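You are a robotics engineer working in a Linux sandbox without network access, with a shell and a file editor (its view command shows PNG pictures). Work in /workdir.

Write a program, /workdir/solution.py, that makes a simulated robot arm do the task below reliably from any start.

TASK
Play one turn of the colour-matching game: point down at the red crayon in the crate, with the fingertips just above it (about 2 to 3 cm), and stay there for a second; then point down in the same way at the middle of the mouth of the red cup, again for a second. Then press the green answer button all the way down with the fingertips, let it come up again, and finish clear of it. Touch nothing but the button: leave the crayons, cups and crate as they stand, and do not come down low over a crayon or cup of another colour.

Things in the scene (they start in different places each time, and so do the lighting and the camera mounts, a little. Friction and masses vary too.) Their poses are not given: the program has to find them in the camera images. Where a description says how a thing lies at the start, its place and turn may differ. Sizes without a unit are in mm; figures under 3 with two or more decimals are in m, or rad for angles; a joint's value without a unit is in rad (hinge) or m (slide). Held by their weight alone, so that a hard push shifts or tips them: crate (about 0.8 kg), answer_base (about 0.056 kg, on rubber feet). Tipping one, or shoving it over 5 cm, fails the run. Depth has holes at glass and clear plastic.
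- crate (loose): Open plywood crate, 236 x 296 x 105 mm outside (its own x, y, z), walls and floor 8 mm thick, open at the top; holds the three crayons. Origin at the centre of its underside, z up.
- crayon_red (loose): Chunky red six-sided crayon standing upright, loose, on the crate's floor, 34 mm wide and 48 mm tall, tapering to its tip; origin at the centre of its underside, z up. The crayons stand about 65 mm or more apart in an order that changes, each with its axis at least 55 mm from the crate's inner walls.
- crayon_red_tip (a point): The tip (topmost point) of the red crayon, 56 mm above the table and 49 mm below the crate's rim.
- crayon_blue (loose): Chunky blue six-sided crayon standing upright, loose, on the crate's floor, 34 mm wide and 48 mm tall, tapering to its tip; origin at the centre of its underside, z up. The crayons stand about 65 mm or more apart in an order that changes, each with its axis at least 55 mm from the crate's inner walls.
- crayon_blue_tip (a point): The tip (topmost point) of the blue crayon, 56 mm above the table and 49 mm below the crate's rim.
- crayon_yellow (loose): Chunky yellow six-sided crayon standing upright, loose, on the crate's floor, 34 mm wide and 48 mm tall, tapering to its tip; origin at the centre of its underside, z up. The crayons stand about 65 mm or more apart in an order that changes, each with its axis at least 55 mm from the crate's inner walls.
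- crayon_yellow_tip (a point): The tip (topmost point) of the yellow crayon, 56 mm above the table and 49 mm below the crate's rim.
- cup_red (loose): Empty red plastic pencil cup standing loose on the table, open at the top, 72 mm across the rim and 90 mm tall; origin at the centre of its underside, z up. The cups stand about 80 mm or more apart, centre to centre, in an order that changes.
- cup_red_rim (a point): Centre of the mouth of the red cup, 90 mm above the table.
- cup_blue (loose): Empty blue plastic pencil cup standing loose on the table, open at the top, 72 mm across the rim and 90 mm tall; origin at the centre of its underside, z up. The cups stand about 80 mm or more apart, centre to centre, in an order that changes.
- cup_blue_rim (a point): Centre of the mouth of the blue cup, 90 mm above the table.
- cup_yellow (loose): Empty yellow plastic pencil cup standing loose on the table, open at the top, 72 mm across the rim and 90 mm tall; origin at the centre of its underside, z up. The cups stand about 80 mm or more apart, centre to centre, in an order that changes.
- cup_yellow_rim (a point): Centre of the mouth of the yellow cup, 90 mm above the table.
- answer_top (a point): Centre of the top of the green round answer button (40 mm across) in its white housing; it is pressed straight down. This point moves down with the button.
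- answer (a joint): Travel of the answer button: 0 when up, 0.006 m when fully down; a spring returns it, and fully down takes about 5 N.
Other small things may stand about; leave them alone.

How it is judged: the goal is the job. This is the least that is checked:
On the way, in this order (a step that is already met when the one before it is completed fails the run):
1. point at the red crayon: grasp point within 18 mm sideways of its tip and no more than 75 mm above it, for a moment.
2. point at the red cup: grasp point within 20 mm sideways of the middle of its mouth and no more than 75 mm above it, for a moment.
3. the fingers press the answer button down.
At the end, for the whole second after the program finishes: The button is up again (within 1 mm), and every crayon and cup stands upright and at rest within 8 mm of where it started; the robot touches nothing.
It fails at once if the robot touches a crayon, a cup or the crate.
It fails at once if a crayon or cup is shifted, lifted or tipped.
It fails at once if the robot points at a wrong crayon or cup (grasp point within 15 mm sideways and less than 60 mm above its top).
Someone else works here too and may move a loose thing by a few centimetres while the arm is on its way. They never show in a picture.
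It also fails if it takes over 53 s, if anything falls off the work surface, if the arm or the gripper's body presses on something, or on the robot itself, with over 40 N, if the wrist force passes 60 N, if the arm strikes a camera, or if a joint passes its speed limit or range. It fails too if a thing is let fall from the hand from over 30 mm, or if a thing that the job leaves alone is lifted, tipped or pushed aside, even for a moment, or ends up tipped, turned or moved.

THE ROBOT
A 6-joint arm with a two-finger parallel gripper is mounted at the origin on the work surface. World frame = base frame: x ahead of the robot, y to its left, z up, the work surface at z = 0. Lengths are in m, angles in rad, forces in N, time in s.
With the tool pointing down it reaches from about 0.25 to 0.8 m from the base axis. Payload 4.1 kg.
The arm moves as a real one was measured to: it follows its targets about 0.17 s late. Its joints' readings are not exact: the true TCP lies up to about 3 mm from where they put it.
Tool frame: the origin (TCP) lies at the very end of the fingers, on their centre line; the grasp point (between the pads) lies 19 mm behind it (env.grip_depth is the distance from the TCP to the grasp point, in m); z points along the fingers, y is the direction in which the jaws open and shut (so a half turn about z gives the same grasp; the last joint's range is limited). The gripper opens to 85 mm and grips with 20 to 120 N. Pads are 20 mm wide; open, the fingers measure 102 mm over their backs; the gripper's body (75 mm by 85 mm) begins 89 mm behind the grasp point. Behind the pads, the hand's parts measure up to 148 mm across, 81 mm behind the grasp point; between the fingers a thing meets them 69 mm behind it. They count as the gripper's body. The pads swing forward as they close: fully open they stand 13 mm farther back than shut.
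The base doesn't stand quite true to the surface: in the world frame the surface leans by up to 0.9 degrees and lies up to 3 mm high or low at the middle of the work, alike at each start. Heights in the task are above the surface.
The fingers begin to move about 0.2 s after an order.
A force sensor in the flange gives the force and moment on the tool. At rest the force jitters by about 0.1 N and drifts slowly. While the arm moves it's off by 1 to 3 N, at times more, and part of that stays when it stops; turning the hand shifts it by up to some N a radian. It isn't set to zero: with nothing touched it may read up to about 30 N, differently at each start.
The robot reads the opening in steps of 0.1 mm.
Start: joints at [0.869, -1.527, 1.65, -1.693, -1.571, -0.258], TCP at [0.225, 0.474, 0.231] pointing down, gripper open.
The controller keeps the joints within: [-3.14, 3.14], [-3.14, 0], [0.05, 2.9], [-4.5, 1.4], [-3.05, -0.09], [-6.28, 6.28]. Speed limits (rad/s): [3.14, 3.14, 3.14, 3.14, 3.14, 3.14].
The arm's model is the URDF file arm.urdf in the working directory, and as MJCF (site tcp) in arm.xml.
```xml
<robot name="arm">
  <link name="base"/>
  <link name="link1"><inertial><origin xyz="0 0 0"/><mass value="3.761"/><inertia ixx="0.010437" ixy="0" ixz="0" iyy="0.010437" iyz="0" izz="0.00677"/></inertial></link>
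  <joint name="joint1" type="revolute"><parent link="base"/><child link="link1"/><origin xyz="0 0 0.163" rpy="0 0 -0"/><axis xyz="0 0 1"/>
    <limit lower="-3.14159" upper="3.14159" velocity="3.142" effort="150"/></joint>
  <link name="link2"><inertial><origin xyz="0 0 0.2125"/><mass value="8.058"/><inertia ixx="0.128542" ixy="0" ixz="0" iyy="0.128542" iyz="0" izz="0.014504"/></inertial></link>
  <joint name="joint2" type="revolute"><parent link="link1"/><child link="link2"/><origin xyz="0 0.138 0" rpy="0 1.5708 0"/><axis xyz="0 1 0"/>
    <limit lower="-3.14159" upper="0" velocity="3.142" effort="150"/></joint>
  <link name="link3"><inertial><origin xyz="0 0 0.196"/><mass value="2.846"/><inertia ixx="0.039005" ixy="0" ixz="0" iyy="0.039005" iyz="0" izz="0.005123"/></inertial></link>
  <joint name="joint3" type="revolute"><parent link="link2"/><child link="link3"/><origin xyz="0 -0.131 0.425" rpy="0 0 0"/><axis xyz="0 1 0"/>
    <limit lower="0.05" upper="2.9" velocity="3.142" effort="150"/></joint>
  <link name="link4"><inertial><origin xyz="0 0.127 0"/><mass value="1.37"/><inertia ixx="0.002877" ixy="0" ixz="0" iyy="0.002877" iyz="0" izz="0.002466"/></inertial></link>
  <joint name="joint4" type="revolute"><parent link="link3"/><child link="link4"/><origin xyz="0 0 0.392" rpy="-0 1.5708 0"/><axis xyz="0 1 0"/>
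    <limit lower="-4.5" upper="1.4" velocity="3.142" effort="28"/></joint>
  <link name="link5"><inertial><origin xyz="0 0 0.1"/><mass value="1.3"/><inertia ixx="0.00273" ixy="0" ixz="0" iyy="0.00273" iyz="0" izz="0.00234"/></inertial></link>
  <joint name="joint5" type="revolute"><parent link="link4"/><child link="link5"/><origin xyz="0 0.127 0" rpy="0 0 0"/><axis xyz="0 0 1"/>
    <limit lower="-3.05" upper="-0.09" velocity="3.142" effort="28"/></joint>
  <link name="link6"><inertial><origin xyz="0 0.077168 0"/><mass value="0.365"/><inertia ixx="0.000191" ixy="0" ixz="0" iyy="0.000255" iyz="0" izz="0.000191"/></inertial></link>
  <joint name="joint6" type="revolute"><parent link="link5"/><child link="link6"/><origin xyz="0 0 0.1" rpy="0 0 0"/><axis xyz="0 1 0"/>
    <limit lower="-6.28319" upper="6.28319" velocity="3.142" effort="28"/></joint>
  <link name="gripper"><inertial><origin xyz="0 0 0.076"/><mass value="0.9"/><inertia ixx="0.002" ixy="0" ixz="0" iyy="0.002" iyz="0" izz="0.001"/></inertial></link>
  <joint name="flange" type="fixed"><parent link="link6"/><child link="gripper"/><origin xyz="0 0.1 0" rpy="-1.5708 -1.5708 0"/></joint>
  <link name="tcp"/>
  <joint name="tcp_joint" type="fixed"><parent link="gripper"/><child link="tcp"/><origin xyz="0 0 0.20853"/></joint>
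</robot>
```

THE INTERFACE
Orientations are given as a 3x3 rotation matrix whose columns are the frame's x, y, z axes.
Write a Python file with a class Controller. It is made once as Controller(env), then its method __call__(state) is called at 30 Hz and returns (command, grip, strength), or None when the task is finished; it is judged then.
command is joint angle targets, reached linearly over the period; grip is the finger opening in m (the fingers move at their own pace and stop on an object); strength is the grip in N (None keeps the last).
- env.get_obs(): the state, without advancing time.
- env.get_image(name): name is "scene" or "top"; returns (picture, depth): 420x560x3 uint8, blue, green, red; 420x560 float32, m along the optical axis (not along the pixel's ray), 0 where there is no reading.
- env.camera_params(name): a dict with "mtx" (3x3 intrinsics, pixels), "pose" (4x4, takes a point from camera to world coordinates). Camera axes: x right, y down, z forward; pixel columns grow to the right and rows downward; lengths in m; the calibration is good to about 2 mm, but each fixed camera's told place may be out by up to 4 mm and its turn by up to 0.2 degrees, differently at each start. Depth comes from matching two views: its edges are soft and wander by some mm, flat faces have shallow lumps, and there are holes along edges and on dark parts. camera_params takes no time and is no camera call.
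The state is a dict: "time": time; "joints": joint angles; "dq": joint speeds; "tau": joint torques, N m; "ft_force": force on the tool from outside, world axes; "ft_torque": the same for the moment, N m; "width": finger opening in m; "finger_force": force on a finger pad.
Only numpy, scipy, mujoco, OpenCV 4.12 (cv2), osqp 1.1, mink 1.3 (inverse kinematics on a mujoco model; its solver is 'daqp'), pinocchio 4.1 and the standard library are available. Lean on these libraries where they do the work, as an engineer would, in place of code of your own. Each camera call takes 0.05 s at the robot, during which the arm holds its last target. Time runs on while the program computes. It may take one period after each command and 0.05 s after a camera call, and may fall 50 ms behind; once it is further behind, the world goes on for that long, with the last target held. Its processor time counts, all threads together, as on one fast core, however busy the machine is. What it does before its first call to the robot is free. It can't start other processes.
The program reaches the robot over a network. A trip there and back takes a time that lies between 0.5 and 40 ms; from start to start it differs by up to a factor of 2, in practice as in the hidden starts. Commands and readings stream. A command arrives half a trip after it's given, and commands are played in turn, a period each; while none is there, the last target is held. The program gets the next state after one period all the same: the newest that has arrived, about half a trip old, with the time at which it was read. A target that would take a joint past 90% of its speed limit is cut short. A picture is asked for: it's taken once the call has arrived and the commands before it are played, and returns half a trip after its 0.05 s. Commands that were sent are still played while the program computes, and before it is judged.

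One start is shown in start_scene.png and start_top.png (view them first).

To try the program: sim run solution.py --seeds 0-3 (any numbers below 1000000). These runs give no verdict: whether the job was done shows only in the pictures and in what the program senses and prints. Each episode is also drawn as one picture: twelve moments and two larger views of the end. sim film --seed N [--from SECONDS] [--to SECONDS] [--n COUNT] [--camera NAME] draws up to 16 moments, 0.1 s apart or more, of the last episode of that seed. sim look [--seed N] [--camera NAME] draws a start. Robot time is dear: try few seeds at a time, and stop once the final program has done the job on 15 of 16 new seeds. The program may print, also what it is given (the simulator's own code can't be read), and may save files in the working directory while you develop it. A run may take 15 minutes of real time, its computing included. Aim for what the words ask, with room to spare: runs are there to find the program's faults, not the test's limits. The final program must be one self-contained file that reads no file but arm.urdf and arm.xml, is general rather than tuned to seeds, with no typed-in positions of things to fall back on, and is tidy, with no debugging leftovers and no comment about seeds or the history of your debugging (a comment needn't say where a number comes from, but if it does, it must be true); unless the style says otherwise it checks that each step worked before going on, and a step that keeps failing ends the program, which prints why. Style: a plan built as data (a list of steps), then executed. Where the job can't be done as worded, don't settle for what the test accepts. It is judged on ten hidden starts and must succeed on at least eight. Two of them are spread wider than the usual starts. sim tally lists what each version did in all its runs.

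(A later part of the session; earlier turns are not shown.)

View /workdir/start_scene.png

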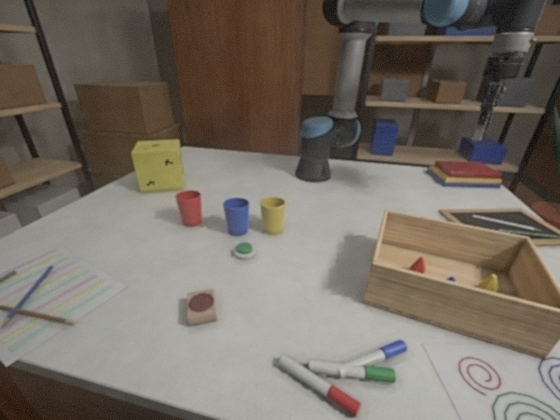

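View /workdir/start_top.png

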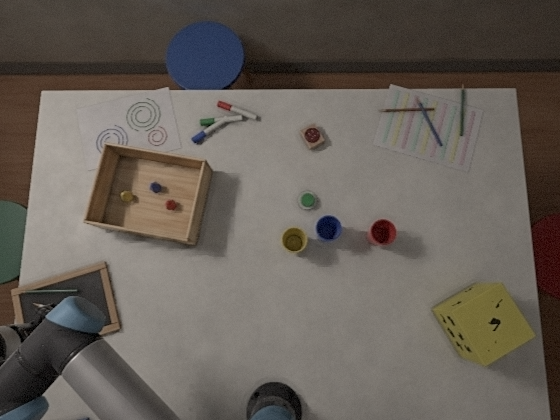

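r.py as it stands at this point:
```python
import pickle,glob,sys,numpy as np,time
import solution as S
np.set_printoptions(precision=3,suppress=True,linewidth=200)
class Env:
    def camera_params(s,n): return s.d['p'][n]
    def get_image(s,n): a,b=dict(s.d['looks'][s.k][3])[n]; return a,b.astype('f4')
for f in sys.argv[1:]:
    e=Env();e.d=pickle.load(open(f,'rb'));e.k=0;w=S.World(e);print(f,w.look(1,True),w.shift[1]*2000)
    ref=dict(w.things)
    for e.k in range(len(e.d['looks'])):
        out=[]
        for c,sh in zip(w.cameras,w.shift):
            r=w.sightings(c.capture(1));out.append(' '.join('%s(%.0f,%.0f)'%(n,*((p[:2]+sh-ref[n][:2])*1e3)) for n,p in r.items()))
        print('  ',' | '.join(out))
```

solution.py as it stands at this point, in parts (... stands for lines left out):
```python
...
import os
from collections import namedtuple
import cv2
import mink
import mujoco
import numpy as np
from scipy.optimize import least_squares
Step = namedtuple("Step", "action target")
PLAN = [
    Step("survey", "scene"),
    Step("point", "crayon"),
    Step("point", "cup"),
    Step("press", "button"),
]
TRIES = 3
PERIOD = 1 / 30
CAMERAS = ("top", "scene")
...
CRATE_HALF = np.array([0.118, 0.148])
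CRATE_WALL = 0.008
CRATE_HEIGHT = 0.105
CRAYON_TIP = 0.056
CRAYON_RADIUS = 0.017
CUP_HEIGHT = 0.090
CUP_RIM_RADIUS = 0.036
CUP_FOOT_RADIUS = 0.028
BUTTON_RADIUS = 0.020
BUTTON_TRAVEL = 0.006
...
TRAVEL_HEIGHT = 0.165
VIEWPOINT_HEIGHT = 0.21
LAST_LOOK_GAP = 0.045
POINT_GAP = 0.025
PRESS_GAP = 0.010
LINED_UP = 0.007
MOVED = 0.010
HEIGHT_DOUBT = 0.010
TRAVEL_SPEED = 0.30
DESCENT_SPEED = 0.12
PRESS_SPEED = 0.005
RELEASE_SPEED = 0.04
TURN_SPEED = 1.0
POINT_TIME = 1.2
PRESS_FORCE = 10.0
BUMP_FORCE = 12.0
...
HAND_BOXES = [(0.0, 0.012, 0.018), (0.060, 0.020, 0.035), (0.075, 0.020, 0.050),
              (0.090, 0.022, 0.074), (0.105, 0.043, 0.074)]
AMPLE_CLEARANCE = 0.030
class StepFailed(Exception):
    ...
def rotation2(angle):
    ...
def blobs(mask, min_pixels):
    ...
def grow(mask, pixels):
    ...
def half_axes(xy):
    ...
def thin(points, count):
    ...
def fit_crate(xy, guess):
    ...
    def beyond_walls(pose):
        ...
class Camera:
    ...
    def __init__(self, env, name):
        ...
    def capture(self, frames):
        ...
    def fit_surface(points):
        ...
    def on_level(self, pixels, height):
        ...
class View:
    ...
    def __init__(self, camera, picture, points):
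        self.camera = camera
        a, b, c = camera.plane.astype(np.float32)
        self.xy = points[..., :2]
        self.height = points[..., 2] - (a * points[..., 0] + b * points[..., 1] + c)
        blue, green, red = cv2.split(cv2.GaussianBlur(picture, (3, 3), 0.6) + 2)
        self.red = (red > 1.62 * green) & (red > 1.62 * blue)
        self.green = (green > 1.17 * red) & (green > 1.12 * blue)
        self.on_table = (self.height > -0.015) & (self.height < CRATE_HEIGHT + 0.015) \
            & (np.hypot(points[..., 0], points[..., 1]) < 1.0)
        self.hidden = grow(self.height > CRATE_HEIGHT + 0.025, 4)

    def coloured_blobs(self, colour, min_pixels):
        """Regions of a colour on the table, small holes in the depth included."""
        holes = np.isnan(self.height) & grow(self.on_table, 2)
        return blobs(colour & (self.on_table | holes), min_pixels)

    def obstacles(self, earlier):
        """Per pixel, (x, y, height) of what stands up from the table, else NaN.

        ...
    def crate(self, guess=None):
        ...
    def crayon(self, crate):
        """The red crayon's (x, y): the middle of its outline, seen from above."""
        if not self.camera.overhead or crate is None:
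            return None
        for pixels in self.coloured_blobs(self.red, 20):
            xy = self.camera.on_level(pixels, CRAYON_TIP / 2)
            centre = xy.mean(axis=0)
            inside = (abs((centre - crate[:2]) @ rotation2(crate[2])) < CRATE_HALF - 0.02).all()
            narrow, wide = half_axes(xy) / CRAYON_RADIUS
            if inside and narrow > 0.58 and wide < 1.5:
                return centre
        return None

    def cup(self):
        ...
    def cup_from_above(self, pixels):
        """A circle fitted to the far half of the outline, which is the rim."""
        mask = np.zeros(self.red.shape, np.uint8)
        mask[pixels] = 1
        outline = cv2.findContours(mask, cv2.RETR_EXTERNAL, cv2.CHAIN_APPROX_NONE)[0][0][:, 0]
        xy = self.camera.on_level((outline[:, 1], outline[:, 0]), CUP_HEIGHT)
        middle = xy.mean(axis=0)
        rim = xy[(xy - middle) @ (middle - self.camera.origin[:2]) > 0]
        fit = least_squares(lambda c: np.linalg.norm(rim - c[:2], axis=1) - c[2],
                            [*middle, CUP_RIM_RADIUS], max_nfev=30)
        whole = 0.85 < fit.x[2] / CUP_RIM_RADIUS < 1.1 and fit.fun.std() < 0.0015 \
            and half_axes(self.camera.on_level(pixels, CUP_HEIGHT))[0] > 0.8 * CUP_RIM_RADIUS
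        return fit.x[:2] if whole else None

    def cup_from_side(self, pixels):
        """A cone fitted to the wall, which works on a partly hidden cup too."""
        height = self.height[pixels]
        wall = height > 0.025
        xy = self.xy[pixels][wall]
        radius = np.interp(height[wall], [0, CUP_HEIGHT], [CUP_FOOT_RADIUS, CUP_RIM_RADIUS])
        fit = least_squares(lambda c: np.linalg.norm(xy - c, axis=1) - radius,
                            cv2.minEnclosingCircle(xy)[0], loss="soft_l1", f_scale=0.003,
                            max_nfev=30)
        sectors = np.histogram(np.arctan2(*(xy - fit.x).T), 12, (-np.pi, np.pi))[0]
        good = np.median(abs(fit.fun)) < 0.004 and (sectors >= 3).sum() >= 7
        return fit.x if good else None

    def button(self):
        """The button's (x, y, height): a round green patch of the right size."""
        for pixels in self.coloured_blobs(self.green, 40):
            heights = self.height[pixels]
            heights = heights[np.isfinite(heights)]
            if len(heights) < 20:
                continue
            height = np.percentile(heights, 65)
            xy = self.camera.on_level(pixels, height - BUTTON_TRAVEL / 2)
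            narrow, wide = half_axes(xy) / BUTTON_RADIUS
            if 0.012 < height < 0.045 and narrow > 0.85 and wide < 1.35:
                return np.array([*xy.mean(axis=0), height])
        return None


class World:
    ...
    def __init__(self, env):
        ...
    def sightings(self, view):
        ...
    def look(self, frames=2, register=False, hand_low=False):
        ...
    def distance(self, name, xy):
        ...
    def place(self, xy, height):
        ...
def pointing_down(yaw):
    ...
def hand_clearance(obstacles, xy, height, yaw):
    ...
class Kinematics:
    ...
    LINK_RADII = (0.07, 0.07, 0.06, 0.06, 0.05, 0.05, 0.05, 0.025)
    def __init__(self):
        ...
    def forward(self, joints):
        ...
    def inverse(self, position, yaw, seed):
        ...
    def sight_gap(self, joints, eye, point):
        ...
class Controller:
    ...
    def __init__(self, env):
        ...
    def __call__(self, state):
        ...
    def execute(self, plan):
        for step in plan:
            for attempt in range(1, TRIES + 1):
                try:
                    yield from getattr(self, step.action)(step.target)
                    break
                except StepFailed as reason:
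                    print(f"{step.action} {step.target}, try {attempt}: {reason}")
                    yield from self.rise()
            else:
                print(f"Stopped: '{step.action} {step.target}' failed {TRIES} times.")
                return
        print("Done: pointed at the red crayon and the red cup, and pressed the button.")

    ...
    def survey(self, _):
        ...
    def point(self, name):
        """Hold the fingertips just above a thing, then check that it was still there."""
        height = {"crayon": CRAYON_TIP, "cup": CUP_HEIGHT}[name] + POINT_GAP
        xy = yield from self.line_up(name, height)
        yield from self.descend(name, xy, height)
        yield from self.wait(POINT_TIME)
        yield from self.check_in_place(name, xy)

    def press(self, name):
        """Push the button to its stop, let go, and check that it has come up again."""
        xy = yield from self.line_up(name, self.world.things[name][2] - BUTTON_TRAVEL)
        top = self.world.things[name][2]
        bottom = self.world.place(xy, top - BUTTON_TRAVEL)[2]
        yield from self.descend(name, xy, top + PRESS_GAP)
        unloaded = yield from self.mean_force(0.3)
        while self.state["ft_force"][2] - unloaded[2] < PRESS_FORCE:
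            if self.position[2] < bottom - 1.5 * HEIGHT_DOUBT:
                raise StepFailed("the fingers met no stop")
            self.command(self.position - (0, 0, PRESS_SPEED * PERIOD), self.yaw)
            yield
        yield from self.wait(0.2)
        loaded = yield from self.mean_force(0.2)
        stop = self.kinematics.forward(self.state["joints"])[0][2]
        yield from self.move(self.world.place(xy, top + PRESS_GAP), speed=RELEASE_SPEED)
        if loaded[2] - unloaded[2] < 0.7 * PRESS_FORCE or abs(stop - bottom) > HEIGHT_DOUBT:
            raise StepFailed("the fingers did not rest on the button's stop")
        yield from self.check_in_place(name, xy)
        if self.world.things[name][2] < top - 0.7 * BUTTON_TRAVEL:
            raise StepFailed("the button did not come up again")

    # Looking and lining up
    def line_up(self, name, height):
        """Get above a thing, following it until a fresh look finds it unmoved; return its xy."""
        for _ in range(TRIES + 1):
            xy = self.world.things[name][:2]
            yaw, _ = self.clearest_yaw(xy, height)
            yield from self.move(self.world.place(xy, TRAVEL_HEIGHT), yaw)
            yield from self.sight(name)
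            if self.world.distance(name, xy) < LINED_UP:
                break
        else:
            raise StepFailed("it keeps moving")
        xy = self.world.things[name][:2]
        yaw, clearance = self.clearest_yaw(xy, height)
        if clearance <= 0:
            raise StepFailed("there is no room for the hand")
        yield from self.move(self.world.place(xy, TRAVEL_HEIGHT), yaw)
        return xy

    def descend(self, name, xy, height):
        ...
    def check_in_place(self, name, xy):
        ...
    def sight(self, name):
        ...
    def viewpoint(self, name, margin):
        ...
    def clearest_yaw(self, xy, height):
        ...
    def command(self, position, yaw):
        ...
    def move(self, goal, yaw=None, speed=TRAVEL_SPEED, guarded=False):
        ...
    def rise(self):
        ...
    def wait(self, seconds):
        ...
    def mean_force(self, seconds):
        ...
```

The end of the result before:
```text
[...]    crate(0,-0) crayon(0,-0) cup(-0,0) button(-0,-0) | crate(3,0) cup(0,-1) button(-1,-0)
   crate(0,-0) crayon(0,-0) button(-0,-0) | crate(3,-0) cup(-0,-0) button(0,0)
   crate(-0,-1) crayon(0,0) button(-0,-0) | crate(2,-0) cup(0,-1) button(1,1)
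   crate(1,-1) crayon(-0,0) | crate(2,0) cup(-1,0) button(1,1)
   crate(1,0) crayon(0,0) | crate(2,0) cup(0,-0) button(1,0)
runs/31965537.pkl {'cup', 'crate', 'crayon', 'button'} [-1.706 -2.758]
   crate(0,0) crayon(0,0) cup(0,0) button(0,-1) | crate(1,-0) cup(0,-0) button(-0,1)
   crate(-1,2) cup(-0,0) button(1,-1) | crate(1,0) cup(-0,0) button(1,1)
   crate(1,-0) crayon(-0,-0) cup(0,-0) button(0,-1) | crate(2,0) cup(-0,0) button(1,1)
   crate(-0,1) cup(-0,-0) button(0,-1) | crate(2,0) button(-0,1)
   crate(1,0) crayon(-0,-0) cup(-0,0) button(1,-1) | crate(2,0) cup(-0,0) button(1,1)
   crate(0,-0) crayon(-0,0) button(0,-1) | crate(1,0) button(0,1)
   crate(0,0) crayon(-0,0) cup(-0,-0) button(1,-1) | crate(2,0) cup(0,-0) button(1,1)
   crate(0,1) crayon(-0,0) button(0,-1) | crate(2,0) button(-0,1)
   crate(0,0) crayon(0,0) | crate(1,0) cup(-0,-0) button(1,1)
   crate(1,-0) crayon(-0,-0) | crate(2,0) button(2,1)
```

```bash
cd /workdir; cat solution.py tail.py > dev.py; sim run dev.py --seeds 10-15 | cut -c1-170
```

```text
seed 10: ran (6.09 s)
  peaks (forces smoothed over 0.04 s; joint_speed as a share of its limit): {'wrist_N': 0.99, 'joint_speed': 0.14}
  printed:
    tag 33232311
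    shift [-2.9125 -4.3261] {'crate': [0.528, 0.239, 2.691], 'cup': [0.453, -0.069], 'button': [0.6, -0.013, 0.022]}
    survey scene, try 1: cannot find: crayon
    1.7 [0.101 0.515 0.231] crate(-0,-0) button(-0,-0) | crate(-0,0) cup(0,-0) button(0,-0)
    survey scene, try 2: cannot find: crayon
    3.3 [-0.029  0.524  0.231] crate(0,-0) button(-0,0) | crate(-0,-0) cup(0,0) button(0,0)
    survey scene, try 3: cannot find: crayon
    Stopped: 'survey scene' failed 3 times.
    height err mm 216.4 button h 0.0219 peak dFz 1.0
seed 11: ran (28.49 s)
  peaks (forces smoothed over 0.04 s; joint_speed as a share of its limit): {'wrist_N': 18.87, 'joint_speed': 0.25}
  printed:
    tag 30372060
    shift [-4.0762  1.3137] {'button': [0.546, -0.271, 0.021], 'crayon': [0.58, 0.321], 'cup': [0.512, -0.014], 'crate': [0.576, 0.277, 2.735]}
    2.7 [0.58  0.321 0.167] crate(-0,-0) cup(1,-0) button(-0,-1) | crate(3,-2) cup(-0,0) button(0,2)
    4.2 [0.686 0.215 0.211] crate(1,-1) crayon(-0,0) cup(0,0) button(-0,-1) | crate(3,-2) cup(-1,0) button(0,1)
    6.4 [0.579 0.321 0.128] crate(-1,1) cup(-0,-0) button(-0,-1) | crate(2,-1) cup(-0,-1)
    9.7 [0.579 0.321 0.167] crate(-0,-1) cup(0,0) button(-0,0) | crate(3,-2) cup(-0,1)
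    11.1 [0.686 0.215 0.211] crate(2,-0) crayon(0,0) cup(0,0) button(0,-0) | crate(3,-1) cup(0,-0) button(2,3)
    13.1 [ 0.512 -0.014  0.165] crate(-1,0) crayon(-0,-0) button(-1,-2) | crate(2,-1) cup(-1,-0) button(0,1)
    16.4 [ 0.512 -0.014  0.165] crate(1,-0) crayon(0,0) button(-0,-2) | crate(3,-2) cup(0,-0) button(0,1)
    18.2 [ 0.546 -0.271  0.163] crate(-1,1) crayon(-0,-0) cup(1,0) | crate(2,-1) cup(-0,0) button(1,2)
    20.0 [ 0.547 -0.269  0.074] crate(0,0) crayon(0,0) cup(-1,0) | crate(3,-2) cup(-1,1) button(-0,-0)
    26.9 [ 0.547 -0.269  0.163] crate(-0,-0) crayon(0,0) cup(1,-0) | crate(3,-2) cup(0,-0) button(1,0)
    Done: pointed at the red crayon and the red cup, and pressed the button.
    height err mm 1.7 button h 0.0216 peak dFz 17.1
seed 12: ran (28.19 s)
  peaks (forces smoothed over 0.04 s; joint_speed as a share of its limit): {'wrist_N': 17.06, 'joint_speed': 0.19}
  printed:
    tag 31634172
    shift [-3.0628 -0.5458] {'button': [0.705, -0.055, 0.023], 'crate': [0.595, 0.344, 2.659], 'crayon': [0.569, 0.265], 'cup': [0.602, 0.036]}
    2.8 [0.569 0.265 0.165] crate(2,-1) cup(1,-0) button(0,-0) | crate(0,-3) cup(-1,1) button(0,0)
    4.3 [0.419 0.265 0.209] crate(-2,1) crayon(-0,-0) cup(1,-0) button(-0,-0) | crate(-2,-2) cup(-1,0) button(-0,-0)
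    6.5 [0.569 0.265 0.126] crate(1,-2) cup(1,-0) button(0,-0) | crate(1,-3) cup(-1,1) button(0,0)
    9.8 [0.569 0.265 0.165] crate(1,0) cup(1,-0) button(0,0) | crate(-0,-0) cup(-1,-0) button(0,0)
    11.3 [0.419 0.265 0.209] crate(-1,2) crayon(0,0) cup(1,0) button(-0,-0) | crate(-1,-2) cup(-1,0) button(-0,0)
    13.4 [0.603 0.036 0.163] crate(0,0) crayon(0,0) button(-0,-0) | crate(0,-2) cup(-1,1) button(0,0)
    16.8 [0.601 0.036 0.163] crate(-0,-0) crayon(-0,-0) button(-0,-0) | crate(-0,-3) cup(0,-0) button(-1,-0)
    18.2 [ 0.704 -0.055  0.163] crate(-0,0) crayon(0,0) cup(2,-0) | crate(-0,-2) cup(0,-0) button(0,0)
    19.9 [ 0.705 -0.055  0.075] crate(-0,0) crayon(-0,-0) cup(1,-0) | crate(0,-2) cup(-1,0) button(0,-0)
    26.6 [ 0.705 -0.055  0.163] crate(0,-1) crayon(0,0) cup(2,-0) | crate(0,-3) cup(-1,0) button(0,-0)
    Done: pointed at the red crayon and the red cup, and pressed the button.
    height err mm 3.2 button h 0.0220 peak dFz 16.1
seed 13: ran (29.8 s)
  peaks (forces smoothed over 0.04 s; joint_speed as a share of its limit): {'wrist_N': 17.64, 'joint_speed': 0.33}
  printed:
    tag 32999368
    shift [ 0.5791 -0.1994] {'button': [0.685, -0.132, 0.022], 'cup': [0.596, -0.165], 'crate': [0.458, 0.282, 0.166], 'crayon': [0.422, 0.247]}
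    2.4 [0.422 0.247 0.17 ] crate(-1,1) button(0,-0) | crate(1,-0) cup(0,-0) button(-0,0)
    3.7 [0.322 0.247 0.214] crate(1,-2) crayon(-0,-0) button(-0,-0) | crate(2,-1) cup(-0,0) button(-1,0)
    5.8 [0.422 0.247 0.131] crate(-0,1) crayon(2,1) button(0,-0) | crate(1,0) cup(-0,0) button(-0,0)
    9.2 [0.422 0.247 0.17 ] crate(-1,0) button(1,-0) | crate(1,-2) cup(-0,0) button(0,0)
    10.5 [0.324 0.247 0.214] crate(1,-2) crayon(-2,-1) button(0,-0) | crate(3,-2) cup(0,-0) button(-0,0)
    13.5 [ 0.596 -0.166  0.168] crate(1,0) crayon(0,0) | crate(2,-0) cup(-0,0) button(-1,0)
    16.8 [ 0.596 -0.165  0.168] crate(-0,0) crayon(0,0) | crate(1,-0) cup(-0,-0) button(0,0)
    18.1 [ 0.685 -0.132  0.168] crate(-0,-0) crayon(0,0) cup(2,1) | crate(1,-1) cup(-0,0) button(-1,-0)
    20.3 [ 0.684 -0.132  0.08 ] crate(-0,-0) crayon(0,0) | crate(1,0) cup(3,-4) button(1,0)
    28.2 [ 0.684 -0.132  0.168] crate(0,0) crayon(-0,0) | crate(1,0) cup(-3,3) button(0,-0)
    Done: pointed at the red crayon and the red cup, and pressed the button.
    height err mm -2.8 button h 0.0221 peak dFz 17.0
seed 14: ran (28.89 s)
  peaks (forces smoothed over 0.04 s; joint_speed as a share of its limit): {'wrist_N': 18.96, 'joint_speed': 0.29}
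  printed:
    tag 32714179
    shift [-5.113   1.6081] {'cup': [0.494, -0.07], 'crayon': [0.622, 0.165], 'crate': [0.638, 0.15, 0.305], 'button': [0.612, -0.162, 0.023]}
    3.3 [0.622 0.165 0.167] crate(0,0) cup(2,1) button(-0,-1) | crate(-0,-2) cup(-3,5) button(-1,1)
    4.8 [0.728 0.059 0.211] crate(-0,-1) crayon(-0,0) button(1,-1) | crate(-0,-2) cup(-2,-3) button(-0,0)
    7.0 [0.622 0.165 0.128] crate(0,1) cup(4,0) button(0,-1) | crate(-0,-1) cup(-0,3) button(1,1)
    10.3 [0.622 0.165 0.167] crate(-0,-0) cup(2,-1) button(-0,-1) | crate(-0,-2) cup(-2,3) button(-0,1)
    11.8 [0.728 0.059 0.211] crate(0,-1) crayon(0,0) button(1,-1) | crate(-0,-2) cup(-2,-2) button(1,1)
    13.8 [ 0.491 -0.07   0.164] crate(-0,0) crayon(0,0) button(-1,-3) | crate(-0,-1) cup(0,-1) button(-1,1)
    17.0 [ 0.491 -0.07   0.164] crate(-0,-0) crayon(0,-0) | crate(0,-1) cup(-0,-0) button(0,2)
    18.5 [ 0.612 -0.161  0.164] crate(0,1) crayon(-0,0) cup(4,1) | crate(0,-1) cup(0,-0) button(-1,-0)
    20.2 [ 0.612 -0.162  0.076] crate(0,-0) crayon(0,0) cup(1,1) | crate(0,-2) cup(-2,0) button(0,-0)
    27.3 [ 0.612 -0.162  0.164] crate(0,-0) crayon(0,0) cup(3,-0) | crate(0,-2) cup(-2,0) button(-0,-0)
    Done: pointed at the red crayon and the red cup, and pressed the button.
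    height err mm 0.8 button h 0.0226 peak dFz 17.4
seed 15: ran (29.09 s)
  peaks (forces smoothed over 0.04 s; joint_speed as a share of its limit): {'wrist_N': 17.96, 'joint_speed': 0.18}
  printed:
    tag 30200073
    shift [-3.4605  2.8931] {'crayon': [0.639, 0.232], 'cup': [0.588, -0.195], 'button': [0.638, -0.3, 0.024], 'crate': [0.617, 0.235, 3.079]}
    3.2 [0.639 0.232 0.168] crate(-0,-3) button(0,-1) | crate(0,-2) cup(-0,-0) button(-0,1)
    4.6 [0.71  0.161 0.212] crate(1,3) crayon(0,0) button(1,-1) | crate(1,2) cup(-0,0) button(-0,1)
    6.7 [0.639 0.232 0.129] crate(-1,-2) button(0,-1) | crate(-1,-2) cup(0,-0) button(-0,1)
    10.0 [0.639 0.232 0.168] crate(0,-2) button(0,-1) | crate(0,1) cup(-0,0) button(-1,1)
    11.4 [0.71  0.162 0.212] crate(1,3) crayon(0,0) button(1,-1) | crate(-0,2) cup(0,-1) button(-0,1)
    13.9 [ 0.588 -0.196  0.163] crate(-1,1) crayon(0,0) | crate(-1,-1) cup(0,0) button(-0,0)
    17.1 [ 0.588 -0.195  0.163] crate(-0,1) crayon(-0,-0) | crate(0,-2) cup(-0,-0) button(0,1)
    18.6 [ 0.639 -0.299  0.162] crate(-0,-1) crayon(-0,-1) | crate(0,-2) cup(-0,1) button(-0,-0)
    20.3 [ 0.638 -0.3    0.075] crate(0,0) crayon(1,1) | crate(0,-2) cup(0,-1) button(-0,-0)
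    27.5 [ 0.638 -0.3    0.162] crate(-0,0) crayon(0,-0) | crate(-0,-2) cup(-0,1) button(1,-0)
    Done: pointed at the red crayon and the red cup, and pressed the button.
    height err mm 1.0 button h 0.0231 peak dFz 15.6
seed 10 drawn, picture: /workdir/pics/film_19_10.png
seed 11 drawn, picture: /workdir/pics/film_19_11.png
seed 12 drawn, picture: /workdir/pics/film_19_12.png
seed 13 drawn, picture: /workdir/pics/film_19_13.png
seed 14 drawn, picture: /workdir/pics/film_19_14.png
seed 15 drawn, picture: /workdir/pics/film_19_15.png
6 run
```

```bash
cd /workdir; cat > q.py <<'E'
import pickle,glob,sys,numpy as np,cv2
import solution as S
np.set_printoptions(precision=3,suppress=True,linewidth=200)
class Env:
    def camera_params(s,n): return s.d['p'][n]
    def get_image(s,n): a,b=dict(s.d['looks'][s.k][3])[n]; return a,b.astype('f4')
o=[]
for f in sorted(glob.glob('runs/*.pkl')):
    e=Env();e.d=pickle.load(open(f,'rb'));e.k=0;w=S.World(e);w.look(1,True)
    c=w.cameras[0];v=c.capture(1);im=e.get_image('top')[0];cr=w.things['crate'];col=[]
    for px in v.coloured_blobs(v.red,5):
        xy=c.on_level(px,.028);m=xy.mean(0)
        cup=np.linalg.norm(m-w.things['cup'])<.04
        if cup or (abs((m-cr[:2])@S.rotation2(cr[2]))<S.CRATE_HALF).all():
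            print(f,'cup' if cup else 'crayon',len(xy),S.half_axes(xy),v.cup() if cup else v.crayon(cr))
            r,u=int(px[0].mean()),int(px[1].mean());sl=np.s_[r-20:r+20,u-20:u+20]
            if len(col)<4: col+=[np.clip(im[sl]*1.5,0,255).astype('u1'),np.dstack([v.red[sl]*255]*3).astype('u1')]
    o.append(np.vstack(col+[np.zeros((40,40,3),'u1')]*(4-len(col))))
cv2.imwrite('a.png',cv2.resize(np.hstack(o),None,fx=4,fy=4,interpolation=0))
E
python3 q.py
```

View /workdir/a.png

```text
runs/29672526.pkl cup 445 [0.035 0.038] [ 0.569 -0.377]
runs/29672526.pkl crayon 82 [0.015 0.017] [0.657 0.241]
runs/29736317.pkl cup 444 [0.036 0.036] [ 0.497 -0.147]
runs/29736317.pkl crayon 61 [0.013 0.014] [0.56  0.119]
runs/30200073.pkl cup 237 [0.034 0.037] None
runs/30200073.pkl crayon 46 [0.011 0.013] [0.637 0.234]
runs/30372060.pkl cup 414 [0.034 0.035] [ 0.51  -0.013]
runs/30372060.pkl crayon 61 [0.013 0.015] [0.578 0.322]
runs/30565643.pkl cup 415 [0.034 0.036] [ 0.579 -0.152]
runs/30565643.pkl crayon 54 [0.012 0.013] [0.524 0.123]
runs/30639537.pkl cup 493 [0.034 0.042] [ 0.469 -0.397]
runs/30639537.pkl crayon 82 [0.015 0.017] [0.629 0.241]
runs/31180085.pkl cup 476 [0.035 0.037] [ 0.493 -0.272]
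runs/31180085.pkl crayon 80 [0.014 0.015] [0.418 0.253]
runs/31634172.pkl cup 404 [0.034 0.035] [0.602 0.035]
runs/31634172.pkl crayon 60 [0.012 0.015] [0.567 0.265]
runs/31965537.pkl cup 438 [0.035 0.035] [ 0.503 -0.143]
runs/31965537.pkl crayon 84 [0.015 0.016] [0.382 0.328]
runs/32714179.pkl cup 468 [0.036 0.036] [ 0.494 -0.069]
runs/32714179.pkl crayon 64 [0.013 0.015] [0.619 0.166]
runs/32999368.pkl cup 362 [0.033 0.035] None
runs/32999368.pkl crayon 58 [0.012 0.014] [0.422 0.246]
runs/33232311.pkl cup 372 [0.033 0.034] None
runs/33232311.pkl crayon 31 [0.009 0.01 ] None
```

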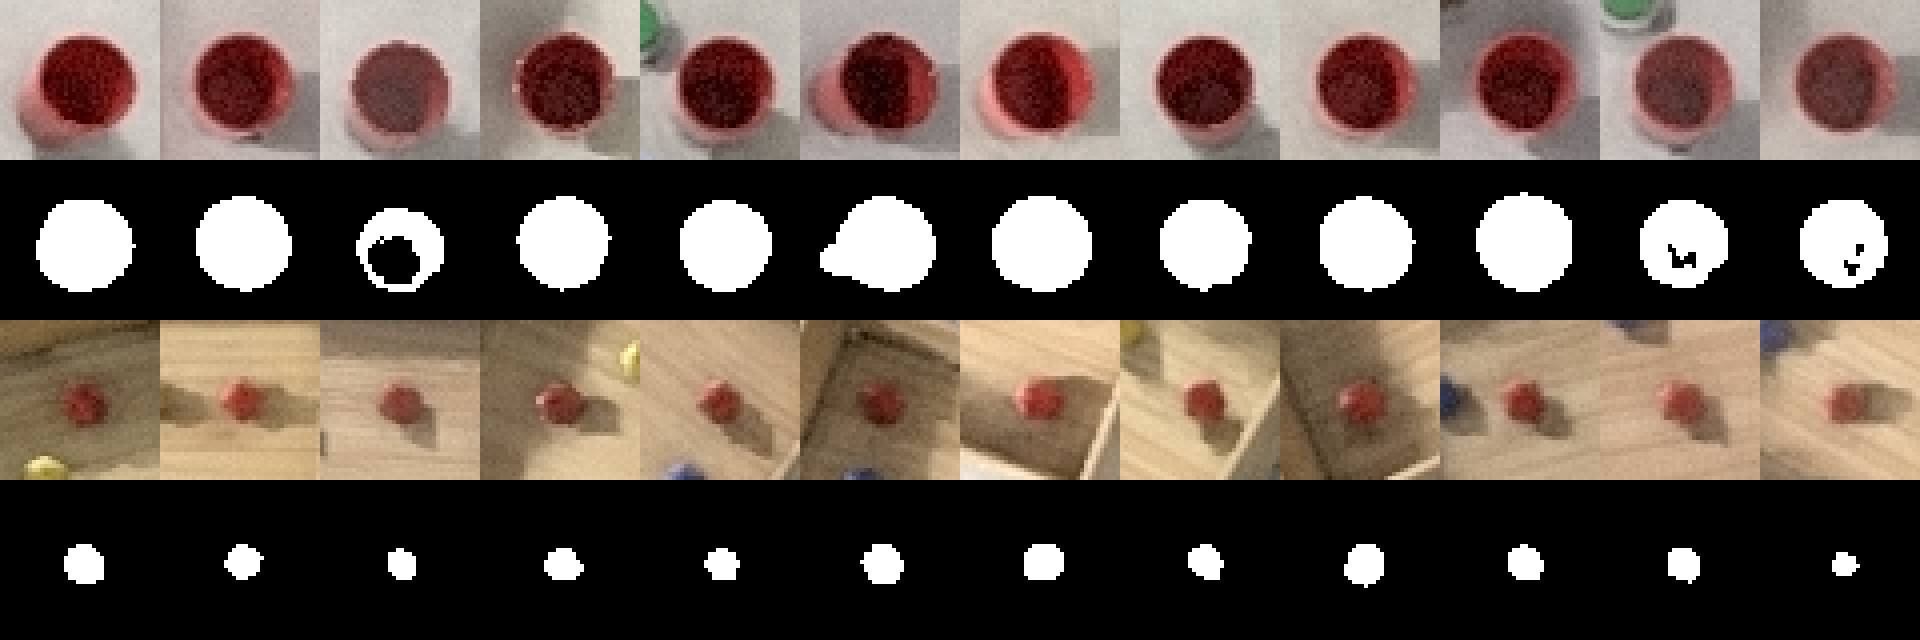

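```bash
cd /workdir; python3 - <<'E'
s=open('solution.py').read()
def rep(a,b):
    global s
    assert s.count(a)==1,a
    s=s.replace(a,b)
a=s.index('        blue, green, red = cv2.split');b=s.index('        self.on_table =')
s=s[:a]+s[b:]
rep('''        self.hidden = grow(self.height > CRATE_HEIGHT + 0.025, 4)
''','''        self.hidden = grow(self.height > CRATE_HEIGHT + 0.025, 4)

        # Colours are log ratios against the bare table, which cancels the light's tint.
        bare = self.on_table & (self.height < 0.004)
        colour = np.log(cv2.GaussianBlur(picture, (3, 3), 0.6) + 3)
        blue, green, red = cv2.split(colour - np.median(thin(colour[bare], 2000), axis=0))
        # Wood and yellow are reddish too, but have far more green than blue.
        self.red = (red - green > 0.17 + 0.75 * np.maximum(green - blue, 0)) & (red - blue > 0.17)
        self.greenness = green - np.maximum(red, blue)
''')
rep('''self.coloured_blobs(self.green, 40):
''','''self.coloured_blobs(self.greenness > 0.07, 40):
            strength = self.greenness[pixels]
            core = strength > 0.45 * np.percentile(strength, 80)
            pixels = pixels[0][core], pixels[1][core]
''')
rep("if inside and narrow > 0.58 and wide < 1.5:","if inside and narrow > 0.5 and wide < 1.5 and not self.hidden[pixels].any():")
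rep("wall = height > 0.025","wall = height > 0.035")
rep("whole = 0.85 < fit.x[2] / CUP_RIM_RADIUS < 1.1 and","whole = 0.85 < fit.x[2] / CUP_RIM_RADIUS < 1.15 and")
open('solution.py','w').write(s)
E
cat > r.py <<'E'
import pickle,glob,sys,numpy as np,time,collections
import solution as S
np.set_printoptions(precision=1,suppress=True,linewidth=200)
class Env:
    f=staticmethod(lambda a:a)
    def camera_params(s,n): return s.d['p'][n]
    def get_image(s,n): a,b=dict(s.d['looks'][s.k][3])[n]; return s.f(a.astype('f4')),b.astype('f4')
V={'plain':lambda a:a,'wash':lambda a:a*.8+35,'warm':lambda a:a*np.float32([.8,.95,1.1]),'cold':lambda a:a*np.float32([1.15,1,.85]),'dark':lambda a:a*.5+np.random.randn(*a.shape).astype('f4')*1.5}
for f in sorted(glob.glob('runs/*.pkl')):
    e=Env();e.d=pickle.load(open(f,'rb'));e.k=0;w=S.World(e);w.look(1,True);ref=dict(w.things);print(f,len(e.d['looks']),w.shift[1]*2000)
    for nm,e.f in V.items():
        err=collections.defaultdict(list)
        for e.k in range(len(e.d['looks'])):
            for c,sh in zip(w.cameras,w.shift):
                for n,p in w.sightings(c.capture(1)).items(): err[c.name[0]+':'+n].append(np.linalg.norm(p[:2]+sh-ref[n][:2])*1e3)
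        print('   %-6s'%nm,'  '.join('%s %2d/%3.0f'%(k,len(err[k]),max(err[k],default=0)) for k in 't:crate t:crayon t:cup t:button s:crate s:cup s:button'.split()))
E
python3 r.py; python3 q.py
```

View /workdir/a.png

```text
runs/29672526.pkl 8 [-7.2  4.6]
   plain  t:crate  8/  1  t:crayon  6/  1  t:cup  6/  2  t:button  6/  1  s:crate  8/  6  s:cup  8/  3  s:button  8/  1
   wash   t:crate  8/  1  t:crayon  6/  0  t:cup  6/  2  t:button  6/  1  s:crate  8/  6  s:cup  8/  3  s:button  8/  1
   warm   t:crate  8/  1  t:crayon  6/  1  t:cup  6/  2  t:button  6/  2  s:crate  8/  6  s:cup  8/  3  s:button  8/  1
   cold   t:crate  8/  1  t:crayon  6/  1  t:cup  6/  2  t:button  6/  1  s:crate  8/  6  s:cup  8/  3  s:button  8/  1
   dark   t:crate  8/  1  t:crayon  6/  1  t:cup  6/  2  t:button  6/  1  s:crate  8/  6  s:cup  8/  3  s:button  8/  1
runs/29736317.pkl 9 [-2.2 -2. ]
   plain  t:crate  9/  1  t:crayon  7/  0  t:cup  3/  0  t:button  5/  1  s:crate  9/  2  s:cup  9/  1  s:button  9/  1
   wash   t:crate  9/  1  t:crayon  7/  1  t:cup  3/  1  t:button  5/  1  s:crate  9/  2  s:cup  9/  1  s:button  9/  1
   warm   t:crate  9/  1  t:crayon  7/  0  t:cup  3/  0  t:button  5/  1  s:crate  9/  2  s:cup  9/  1  s:button  9/  1
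   cold   t:crate  9/  1  t:crayon  7/  1  t:cup  3/  0  t:button  5/  1  s:crate  9/  2  s:cup  9/  1  s:button  9/  1
   dark   t:crate  9/  1  t:crayon  7/  1  t:cup  3/  1  t:button  5/  1  s:crate  9/  2  s:cup  9/  1  s:button  9/  1
runs/30200073.pkl 11 [-3.7  2.6]
   plain  t:crate 11/  3  t:crayon  8/  0  t:cup  9/  2  t:button  6/  1  s:crate 11/  2  s:cup 11/  2  s:button 11/  1
   wash   t:crate 11/  3  t:crayon  8/  0  t:cup  9/  2  t:button  6/  1  s:crate 11/  2  s:cup 11/  2  s:button 11/  1
   warm   t:crate 11/  3  t:crayon  8/  0  t:cup  9/  2  t:button  6/  1  s:crate 11/  2  s:cup 11/  2  s:button 11/  1
   cold   t:crate 11/  3  t:crayon  8/  0  t:cup  9/  2  t:button  6/  1  s:crate 11/  2  s:cup 11/  2  s:button 11/  1
   dark   t:crate 11/  3  t:crayon  8/  1  t:cup  9/  2  t:button  6/  2  s:crate 11/  2  s:cup 11/  2  s:button 11/  1
runs/30372060.pkl 11 [-5.6  3. ]
   plain  t:crate 11/  2  t:crayon  8/  1  t:cup  9/  2  t:button  8/  3  s:crate 11/  1  s:cup 11/  1  s:button 11/  5
   wash   t:crate 11/  2  t:crayon  8/  1  t:cup  9/  3  t:button  8/  2  s:crate 11/  1  s:cup 11/  1  s:button 11/  5
   warm   t:crate 11/  2  t:crayon  8/  1  t:cup  9/  2  t:button  8/  2  s:crate 11/  1  s:cup 11/  1  s:button 11/  5
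   cold   t:crate 11/  2  t:crayon  8/  1  t:cup  9/  2  t:button  8/  3  s:crate 11/  1  s:cup 11/  1  s:button 11/  5
   dark   t:crate 11/  2  t:crayon  8/  1  t:cup  9/  3  t:button  8/  2  s:crate 11/  1  s:cup 11/  1  s:button 11/  5
runs/30565643.pkl 9 [-4.1  0.5]
   plain  t:crate  9/  1  t:crayon  7/  1  t:cup  5/  1  t:button  7/  1  s:crate  9/  0  s:cup  9/  1  s:button  9/  1
   wash   t:crate  9/  1  t:crayon  7/  0  t:cup  5/  2  t:button  7/  1  s:crate  9/  0  s:cup  9/  1  s:button  9/  1
   warm   t:crate  9/  1  t:crayon  7/  1  t:cup  5/  1  t:button  7/  1  s:crate  9/  0  s:cup  9/  1  s:button  9/  1
   cold   t:crate  9/  1  t:crayon  7/  1  t:cup  5/  1  t:button  7/  1  s:crate  9/  0  s:cup  9/  1  s:button  9/  1
   dark   t:crate  9/  1  t:crayon  7/  1  t:cup  5/  1  t:button  7/  1  s:crate  9/  0  s:cup  9/  1  s:button  9/  2
runs/30639537.pkl 9 [ 2.7 -3. ]
   plain  t:crate  9/  1  t:crayon  7/  1  t:cup  7/  2  t:button  7/  1  s:crate  9/  3  s:cup  9/  1  s:button  9/  1
   wash   t:crate  9/  1  t:crayon  7/  1  t:cup  7/  2  t:button  7/  1  s:crate  9/  3  s:cup  9/  1  s:button  9/  1
   warm   t:crate  9/  1  t:crayon  7/  1  t:cup  7/  2  t:button  7/  1  s:crate  9/  3  s:cup  9/  1  s:button  9/  1
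   cold   t:crate  9/  1  t:crayon  7/  1  t:cup  7/  2  t:button  7/  1  s:crate  9/  3  s:cup  9/  1  s:button  9/  1
   dark   t:crate  9/  1  t:crayon  7/  1  t:cup  7/  2  t:button  7/  1  s:crate  9/  3  s:cup  9/  1  s:button  9/  1
runs/31180085.pkl 9 [3.3 1.4]
   plain  t:crate  9/  1  t:crayon  7/  0  t:cup  5/  1  t:button  7/  0  s:crate  9/  2  s:cup  9/  1  s:button  9/  1
   wash   t:crate  9/  1  t:crayon  7/  1  t:cup  5/  1  t:button  7/  1  s:crate  9/  2  s:cup  9/  1  s:button  9/  2
   warm   t:crate  9/  1  t:crayon  7/  0  t:cup  5/  1  t:button  7/  0  s:crate  9/  2  s:cup  9/  1  s:button  9/  2
   cold   t:crate  9/  1  t:crayon  7/  0  t:cup  5/  1  t:button  7/  0  s:crate  9/  2  s:cup  9/  1  s:button  9/  1
   dark   t:crate  9/  1  t:crayon  7/  1  t:cup  5/  1  t:button  7/  1  s:crate  9/  2  s:cup  9/  1  s:button  9/  2
runs/31634172.pkl 11 [-3.2 -0.1]
   plain  t:crate 11/  2  t:crayon  8/  0  t:cup  9/  1  t:button  8/  1  s:crate 11/  3  s:cup 11/  1  s:button 11/  1
   wash   t:crate 11/  2  t:crayon  8/  1  t:cup  9/  2  t:button  8/  0  s:crate 11/  3  s:cup 11/  1  s:button 11/  1
   warm   t:crate 11/  2  t:crayon  8/  0  t:cup  9/  1  t:button  8/  1  s:crate 11/  3  s:cup 11/  1  s:button 11/  1
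   cold   t:crate 11/  2  t:crayon  8/  0  t:cup  9/  1  t:button  8/  1  s:crate 11/  3  s:cup 11/  1  s:button 11/  1
   dark   t:crate 11/  2  t:crayon  8/  1  t:cup  9/  2  t:button  8/  1  s:crate 11/  3  s:cup 11/  1  s:button 11/  1
runs/31965537.pkl 10 [-2.8 -3.6]
   plain  t:crate 10/  2  t:crayon  8/  1  t:cup  6/  1  t:button  8/  1  s:crate 10/  1  s:cup 10/  1  s:button 10/  1
   wash   t:crate 10/  2  t:crayon  8/  1  t:cup  6/  1  t:button  8/  1  s:crate 10/  1  s:cup 10/  1  s:button 10/  2
   warm   t:crate 10/  2  t:crayon  8/  1  t:cup  6/  0  t:button  8/  1  s:crate 10/  1  s:cup 10/  1  s:button 10/  1
   cold   t:crate 10/  2  t:crayon  8/  1  t:cup  6/  1  t:button  8/  1  s:crate 10/  1  s:cup 10/  1  s:button 10/  1
   dark   t:crate 10/  2  t:crayon  8/  1  t:cup  6/  0  t:button  8/  1  s:crate 10/  1  s:cup 10/  1  s:button 10/  2
runs/32714179.pkl 11 [-5.1  2.1]
   plain  t:crate 11/  1  t:crayon  8/  0  t:cup  7/  3  t:button  6/  2  s:crate 11/  2  s:cup 11/  3  s:button 11/  2
   wash   t:crate 11/  1  t:crayon  8/  0  t:cup  7/  3  t:button  6/  1  s:crate 11/  2  s:cup 11/  3  s:button 11/  2
   warm   t:crate 11/  1  t:crayon  8/  0  t:cup  7/  3  t:button  6/  2  s:crate 11/  2  s:cup 11/  3  s:button 11/  2
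   cold   t:crate 11/  1  t:crayon  8/  0  t:cup  7/  3  t:button  6/  2  s:crate 11/  2  s:cup 11/  3  s:button 11/  2
   dark   t:crate 11/  1  t:crayon  8/  1  t:cup  7/  3  t:button  6/  1  s:crate 11/  2  s:cup 11/  3  s:button 11/  2
runs/32999368.pkl 11 [0.3 0.3]
   plain  t:crate 11/  2  t:crayon  8/  1  t:cup  8/  0  t:button  6/  1  s:crate 11/  1  s:cup 11/  4  s:button 11/  1
   wash   t:crate 11/  2  t:crayon  8/  1  t:cup  8/  2  t:button  6/  1  s:crate 11/  1  s:cup 11/  4  s:button 11/  1
   warm   t:crate 11/  2  t:crayon  8/  1  t:cup  8/  0  t:button  6/  1  s:crate 11/  1  s:cup 11/  4  s:button 11/  1
   cold   t:crate 11/  2  t:crayon  8/  1  t:cup  8/  0  t:button  6/  1  s:crate 11/  1  s:cup 11/  4  s:button 11/  1
   dark   t:crate 11/  2  t:crayon  8/  1  t:cup  8/  1  t:button  6/  1  s:crate 11/  1  s:cup 11/  4  s:button 11/  1
runs/33232311.pkl 3 [-2.7 -4. ]
   plain  t:crate  3/  0  t:crayon  3/  0  t:cup  3/  1  t:button  3/  0  s:crate  3/  0  s:cup  3/  0  s:button  3/  1
   wash   t:crate  3/  0  t:crayon  3/  1  t:cup  3/  2  t:button  3/  1  s:crate  3/  0  s:cup  3/  1  s:button  3/  1
   warm   t:crate  3/  0  t:crayon  3/  0  t:cup  3/  1  t:button  3/  0  s:crate  3/  0  s:cup  3/  0  s:button  3/  1
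   cold   t:crate  3/  0  t:crayon  3/  0  t:cup  3/  0  t:button  3/  0  s:crate  3/  0  s:cup  3/  0  s:button  3/  1
   dark   t:crate  3/  0  t:crayon  3/  1  t:cup  3/  1  t:button  3/  1  s:crate  3/  0  s:cup  3/  1  s:button  3/  1
runs/29672526.pkl cup 654 [0.038 0.051] [ 0.569 -0.378]
runs/29672526.pkl crayon 92 [0.016 0.018] [0.657 0.241]
runs/29736317.pkl cup 578 [0.04  0.041] [ 0.495 -0.147]
runs/29736317.pkl crayon 69 [0.014 0.015] [0.56 0.12]
runs/30200073.pkl cup 526 [0.038 0.041] [ 0.589 -0.195]
runs/30200073.pkl crayon 81 [0.015 0.017] [0.638 0.235]
runs/30372060.pkl cup 573 [0.039 0.042] [ 0.508 -0.011]
runs/30372060.pkl crayon 93 [0.015 0.019] [0.579 0.325]
runs/30565643.pkl cup 558 [0.039 0.042] [ 0.577 -0.15 ]
runs/30565643.pkl crayon 83 [0.014 0.017] [0.526 0.124]
runs/30639537.pkl cup 682 [0.038 0.052] [ 0.469 -0.398]
runs/30639537.pkl crayon 90 [0.015 0.018] [0.629 0.242]
runs/31180085.pkl cup 650 [0.038 0.046] [ 0.492 -0.273]
runs/31180085.pkl crayon 120 [0.016 0.019] [0.418 0.255]
runs/31634172.pkl cup 552 [0.038 0.043] [0.601 0.036]
runs/31634172.pkl crayon 81 [0.014 0.017] [0.569 0.266]
runs/31965537.pkl cup 575 [0.04  0.041] [ 0.502 -0.144]
runs/31965537.pkl crayon 125 [0.017 0.02 ] [0.383 0.33 ]
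runs/32714179.pkl cup 636 [0.041 0.043] [ 0.494 -0.068]
runs/32714179.pkl crayon 88 [0.014 0.018] [0.62  0.167]
runs/32999368.pkl cup 550 [0.039 0.041] [ 0.596 -0.165]
runs/32999368.pkl crayon 103 [0.015 0.019] [0.423 0.247]
runs/33232311.pkl cup 528 [0.037 0.04 ] [ 0.449 -0.069]
runs/33232311.pkl crayon 67 [0.013 0.015] [0.513 0.246]
```

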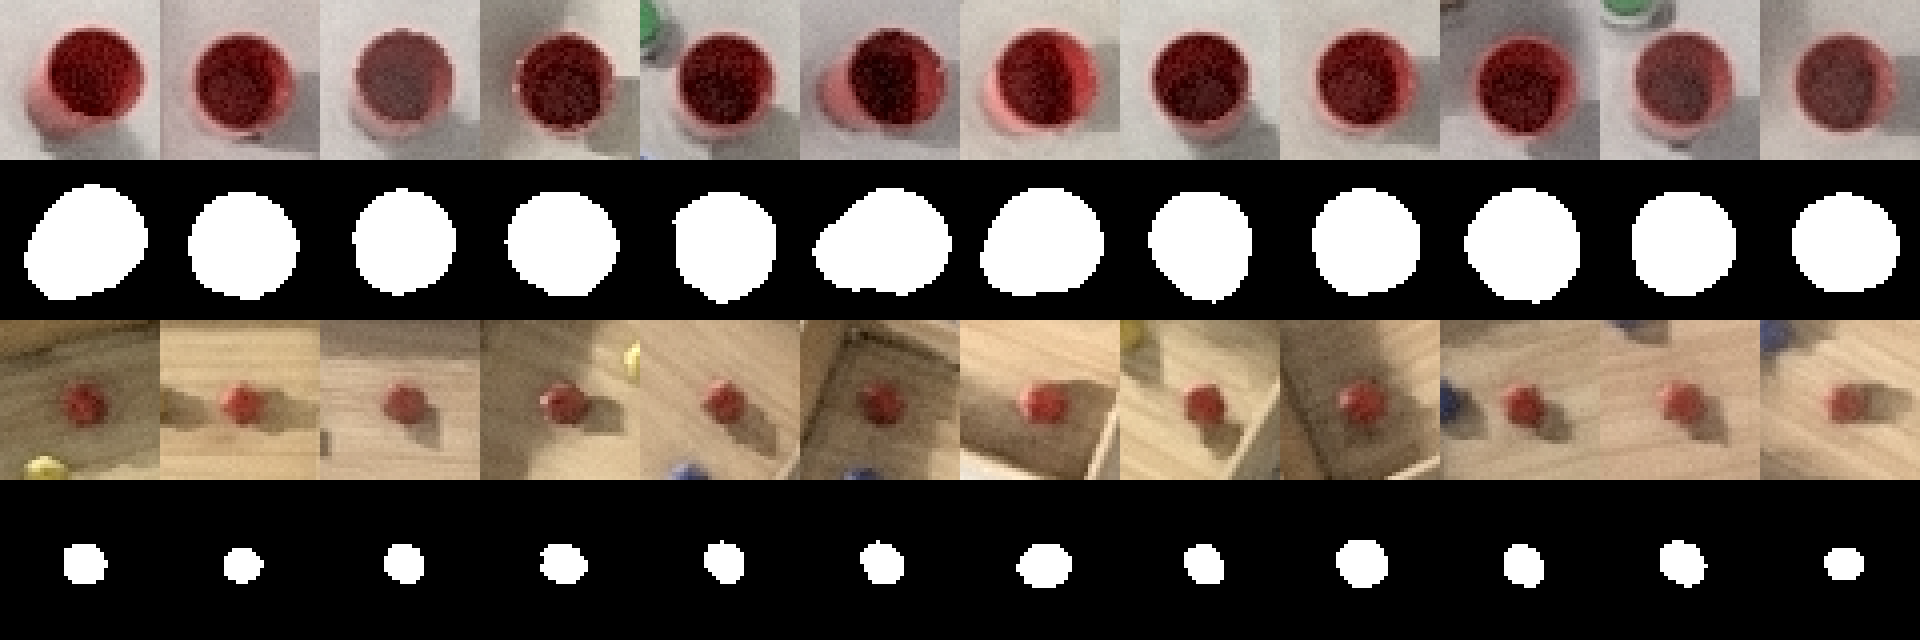

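```bash
cd /workdir; python3 - <<'E'
s=open('solution.py').read()
def rep(a,b):
    global s
    assert s.count(a)==1,a
    s=s.replace(a,b)
rep("CUP_RIM_RADIUS < 1.15 and","CUP_RIM_RADIUS < 1.2 and")
rep('''                break
        else:
            raise StepFailed("it keeps moving")''','''                break
            print(f"The {name} has moved by {1000 * self.world.distance(name, xy):.0f} mm; following.")
        else:
            raise StepFailed("it keeps moving")''')
rep('''        if loaded[2] - unloaded[2] < 0.7 * PRESS_FORCE or abs(stop - bottom) > HEIGHT_DOUBT:
''','''        force = loaded[2] - unloaded[2]
        if force < 0.7 * PRESS_FORCE or abs(stop - bottom) > HEIGHT_DOUBT:
''')
rep('''            raise StepFailed("the button did not come up again")
''','''            raise StepFailed("the button did not come up again")
        print(f"Pressed with {force:.0f} N, {1000 * (stop - bottom):+.0f} mm from the expected stop.")
''')
rep('''        yield from self.check_in_place(name, xy)

    def press''','''        yield from self.check_in_place(name, xy)
        print(f"Pointed at the {name}, {1000 * self.world.distance(name, xy):.0f} mm off centre.")

    def press''')
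rep('print("Done: pointed at the red crayon and the red cup, and pressed the button.")','print("Done.")')
open('solution.py','w').write(s)
E
cat > corrupt.py <<'E'

_Log=Controller
class Controller(_Log):
    n=0
    def survey(s,t):
        yield from super().survey(t)
        for k,d in dict(crayon=(.025,.025),crate=(.025,.025),cup=(-.03,.02),button=(.01,-.035)).items(): s.world.things[k][:2]+=d
    def line_up(s,name,h):
        if name=='cup': s.world.things[name][:2]+=(-.03,.02)
        xy=yield from super().line_up(name,h)
        if name=='button' and not s.n:
            s.n=1;xy=xy+(.025,0)
        return xy
E
cat solution.py tail.py corrupt.py > dev.py; sim run dev.py --seeds 10 | cut -c1-170
cat > g.py <<'E'
import pickle,glob,numpy as np,solution as S
class Env:
    def camera_params(s,n): return s.d['p'][n]
    def get_image(s,n): a,b=dict(s.d['looks'][s.k][3])[n]; return a,b.astype('f4')
bad=none=n=0
for f in sorted(glob.glob('runs/*.pkl')):
    e=Env();e.d=pickle.load(open(f,'rb'));e.k=0;w=S.World(e);w.look(1,True);e.k=1
    for c in w.cameras:
        v=c.capture(1)
        for a in np.arange(0,6.2,.8):
            r=v.crate(w.things['crate']+[.045*np.cos(a),.045*np.sin(a),np.random.uniform(-.2,.2)]);n+=1
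            if r is None: none+=1
            elif np.linalg.norm(r[:2]-w.things['crate'][:2])>.012: bad+=1
print(n,none,bad)
E
python3 g.py
```

```text
seed 10: ran (34.57 s)
  peaks (forces smoothed over 0.04 s; joint_speed as a share of its limit): {'wrist_N': 22.1, 'joint_speed': 0.22}
  printed:
    tag 33232311
    shift [-2.5293 -4.0823] {'crate': [0.528, 0.239, 2.691], 'crayon': [0.515, 0.248], 'button': [0.599, -0.014, 0.022], 'cup': [0.452, -0.067]}
    2.6 [0.54  0.273 0.167] crate(-25,-25) cup(30,-20) button(-10,35) | crate(-25,-25) cup(30,-20) button(-10,35)
    4.0 [0.39  0.273 0.211] crate(-0,-0) crayon(-25,-25) cup(1,0) button(0,-0) | crate(0,-0) cup(-0,-0) button(0,0)
    The crayon has moved by 36 mm; following.
    5.4 [0.514 0.248 0.166] crate(0,-0) cup(-1,0) button(-0,-0) | crate(1,-0) cup(-1,0) button(-0,0)
    6.6 [0.414 0.248 0.211] crate(0,1) crayon(0,0) cup(2,-0) button(0,-0) | crate(0,1) cup(0,-1) button(0,0)
    8.7 [0.515 0.249 0.127] crate(0,0) cup(-1,1) button(-0,-0) | crate(0,-1) cup(-1,1) button(0,1)
    12.0 [0.515 0.249 0.166] crate(-0,-0) cup(-0,0) button(-0,-0) | crate(0,-1) cup(0,-0) button(1,0)
    13.2 [0.415 0.249 0.211] crate(0,-0) crayon(-0,-0) cup(2,-0) button(-1,-0) | crate(1,-0) cup(0,-0) button(0,0)
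    Pointed at the crayon, 0 mm off centre.
    15.3 [ 0.423 -0.047  0.163] crate(0,-0) crayon(0,-0) button(0,-0) | crate(0,0) cup(29,-20) button(-0,-0)
    The cup has moved by 36 mm; following.
    16.2 [ 0.452 -0.067  0.163] crate(-0,-0) crayon(-0,0) button(0,-1) | crate(0,0) cup(-0,-0) button(-0,1)
    19.4 [ 0.451 -0.067  0.163] crate(0,-0) crayon(0,-0) button(0,-1) | crate(0,0) cup(-0,1) button(-0,1)
    Pointed at the cup, 1 mm off centre.
    20.9 [ 0.599 -0.014  0.164] crate(-0,0) crayon(-0,-0) | crate(-0,0) cup(-0,1) button(0,0)
    22.6 [ 0.624 -0.013  0.076] crate(-0,0) crayon(0,0) | crate(0,0) button(-1,0)
    press button, try 1: something was moved while the hand came down
    24.5 [ 0.598 -0.013  0.164] crate(1,0) crayon(-0,-0) | crate(1,-0) cup(-0,-0) button(1,-0)
    26.2 [ 0.599 -0.013  0.076] crate(0,-0) crayon(-0,0) | crate(-0,-0) button(-1,0)
    33.0 [ 0.599 -0.013  0.164] crate(-1,-1) crayon(0,-0) | crate(-0,0) cup(0,-0) button(1,-0)
    Pressed with 20 N, +2 mm from the expected stop.
    Done.
    height err mm 2.0 button h 0.0218 peak dFz 20.1
seed 10 drawn, picture: /workdir/pics/film_20_10.png
1 run
192 1 0
```

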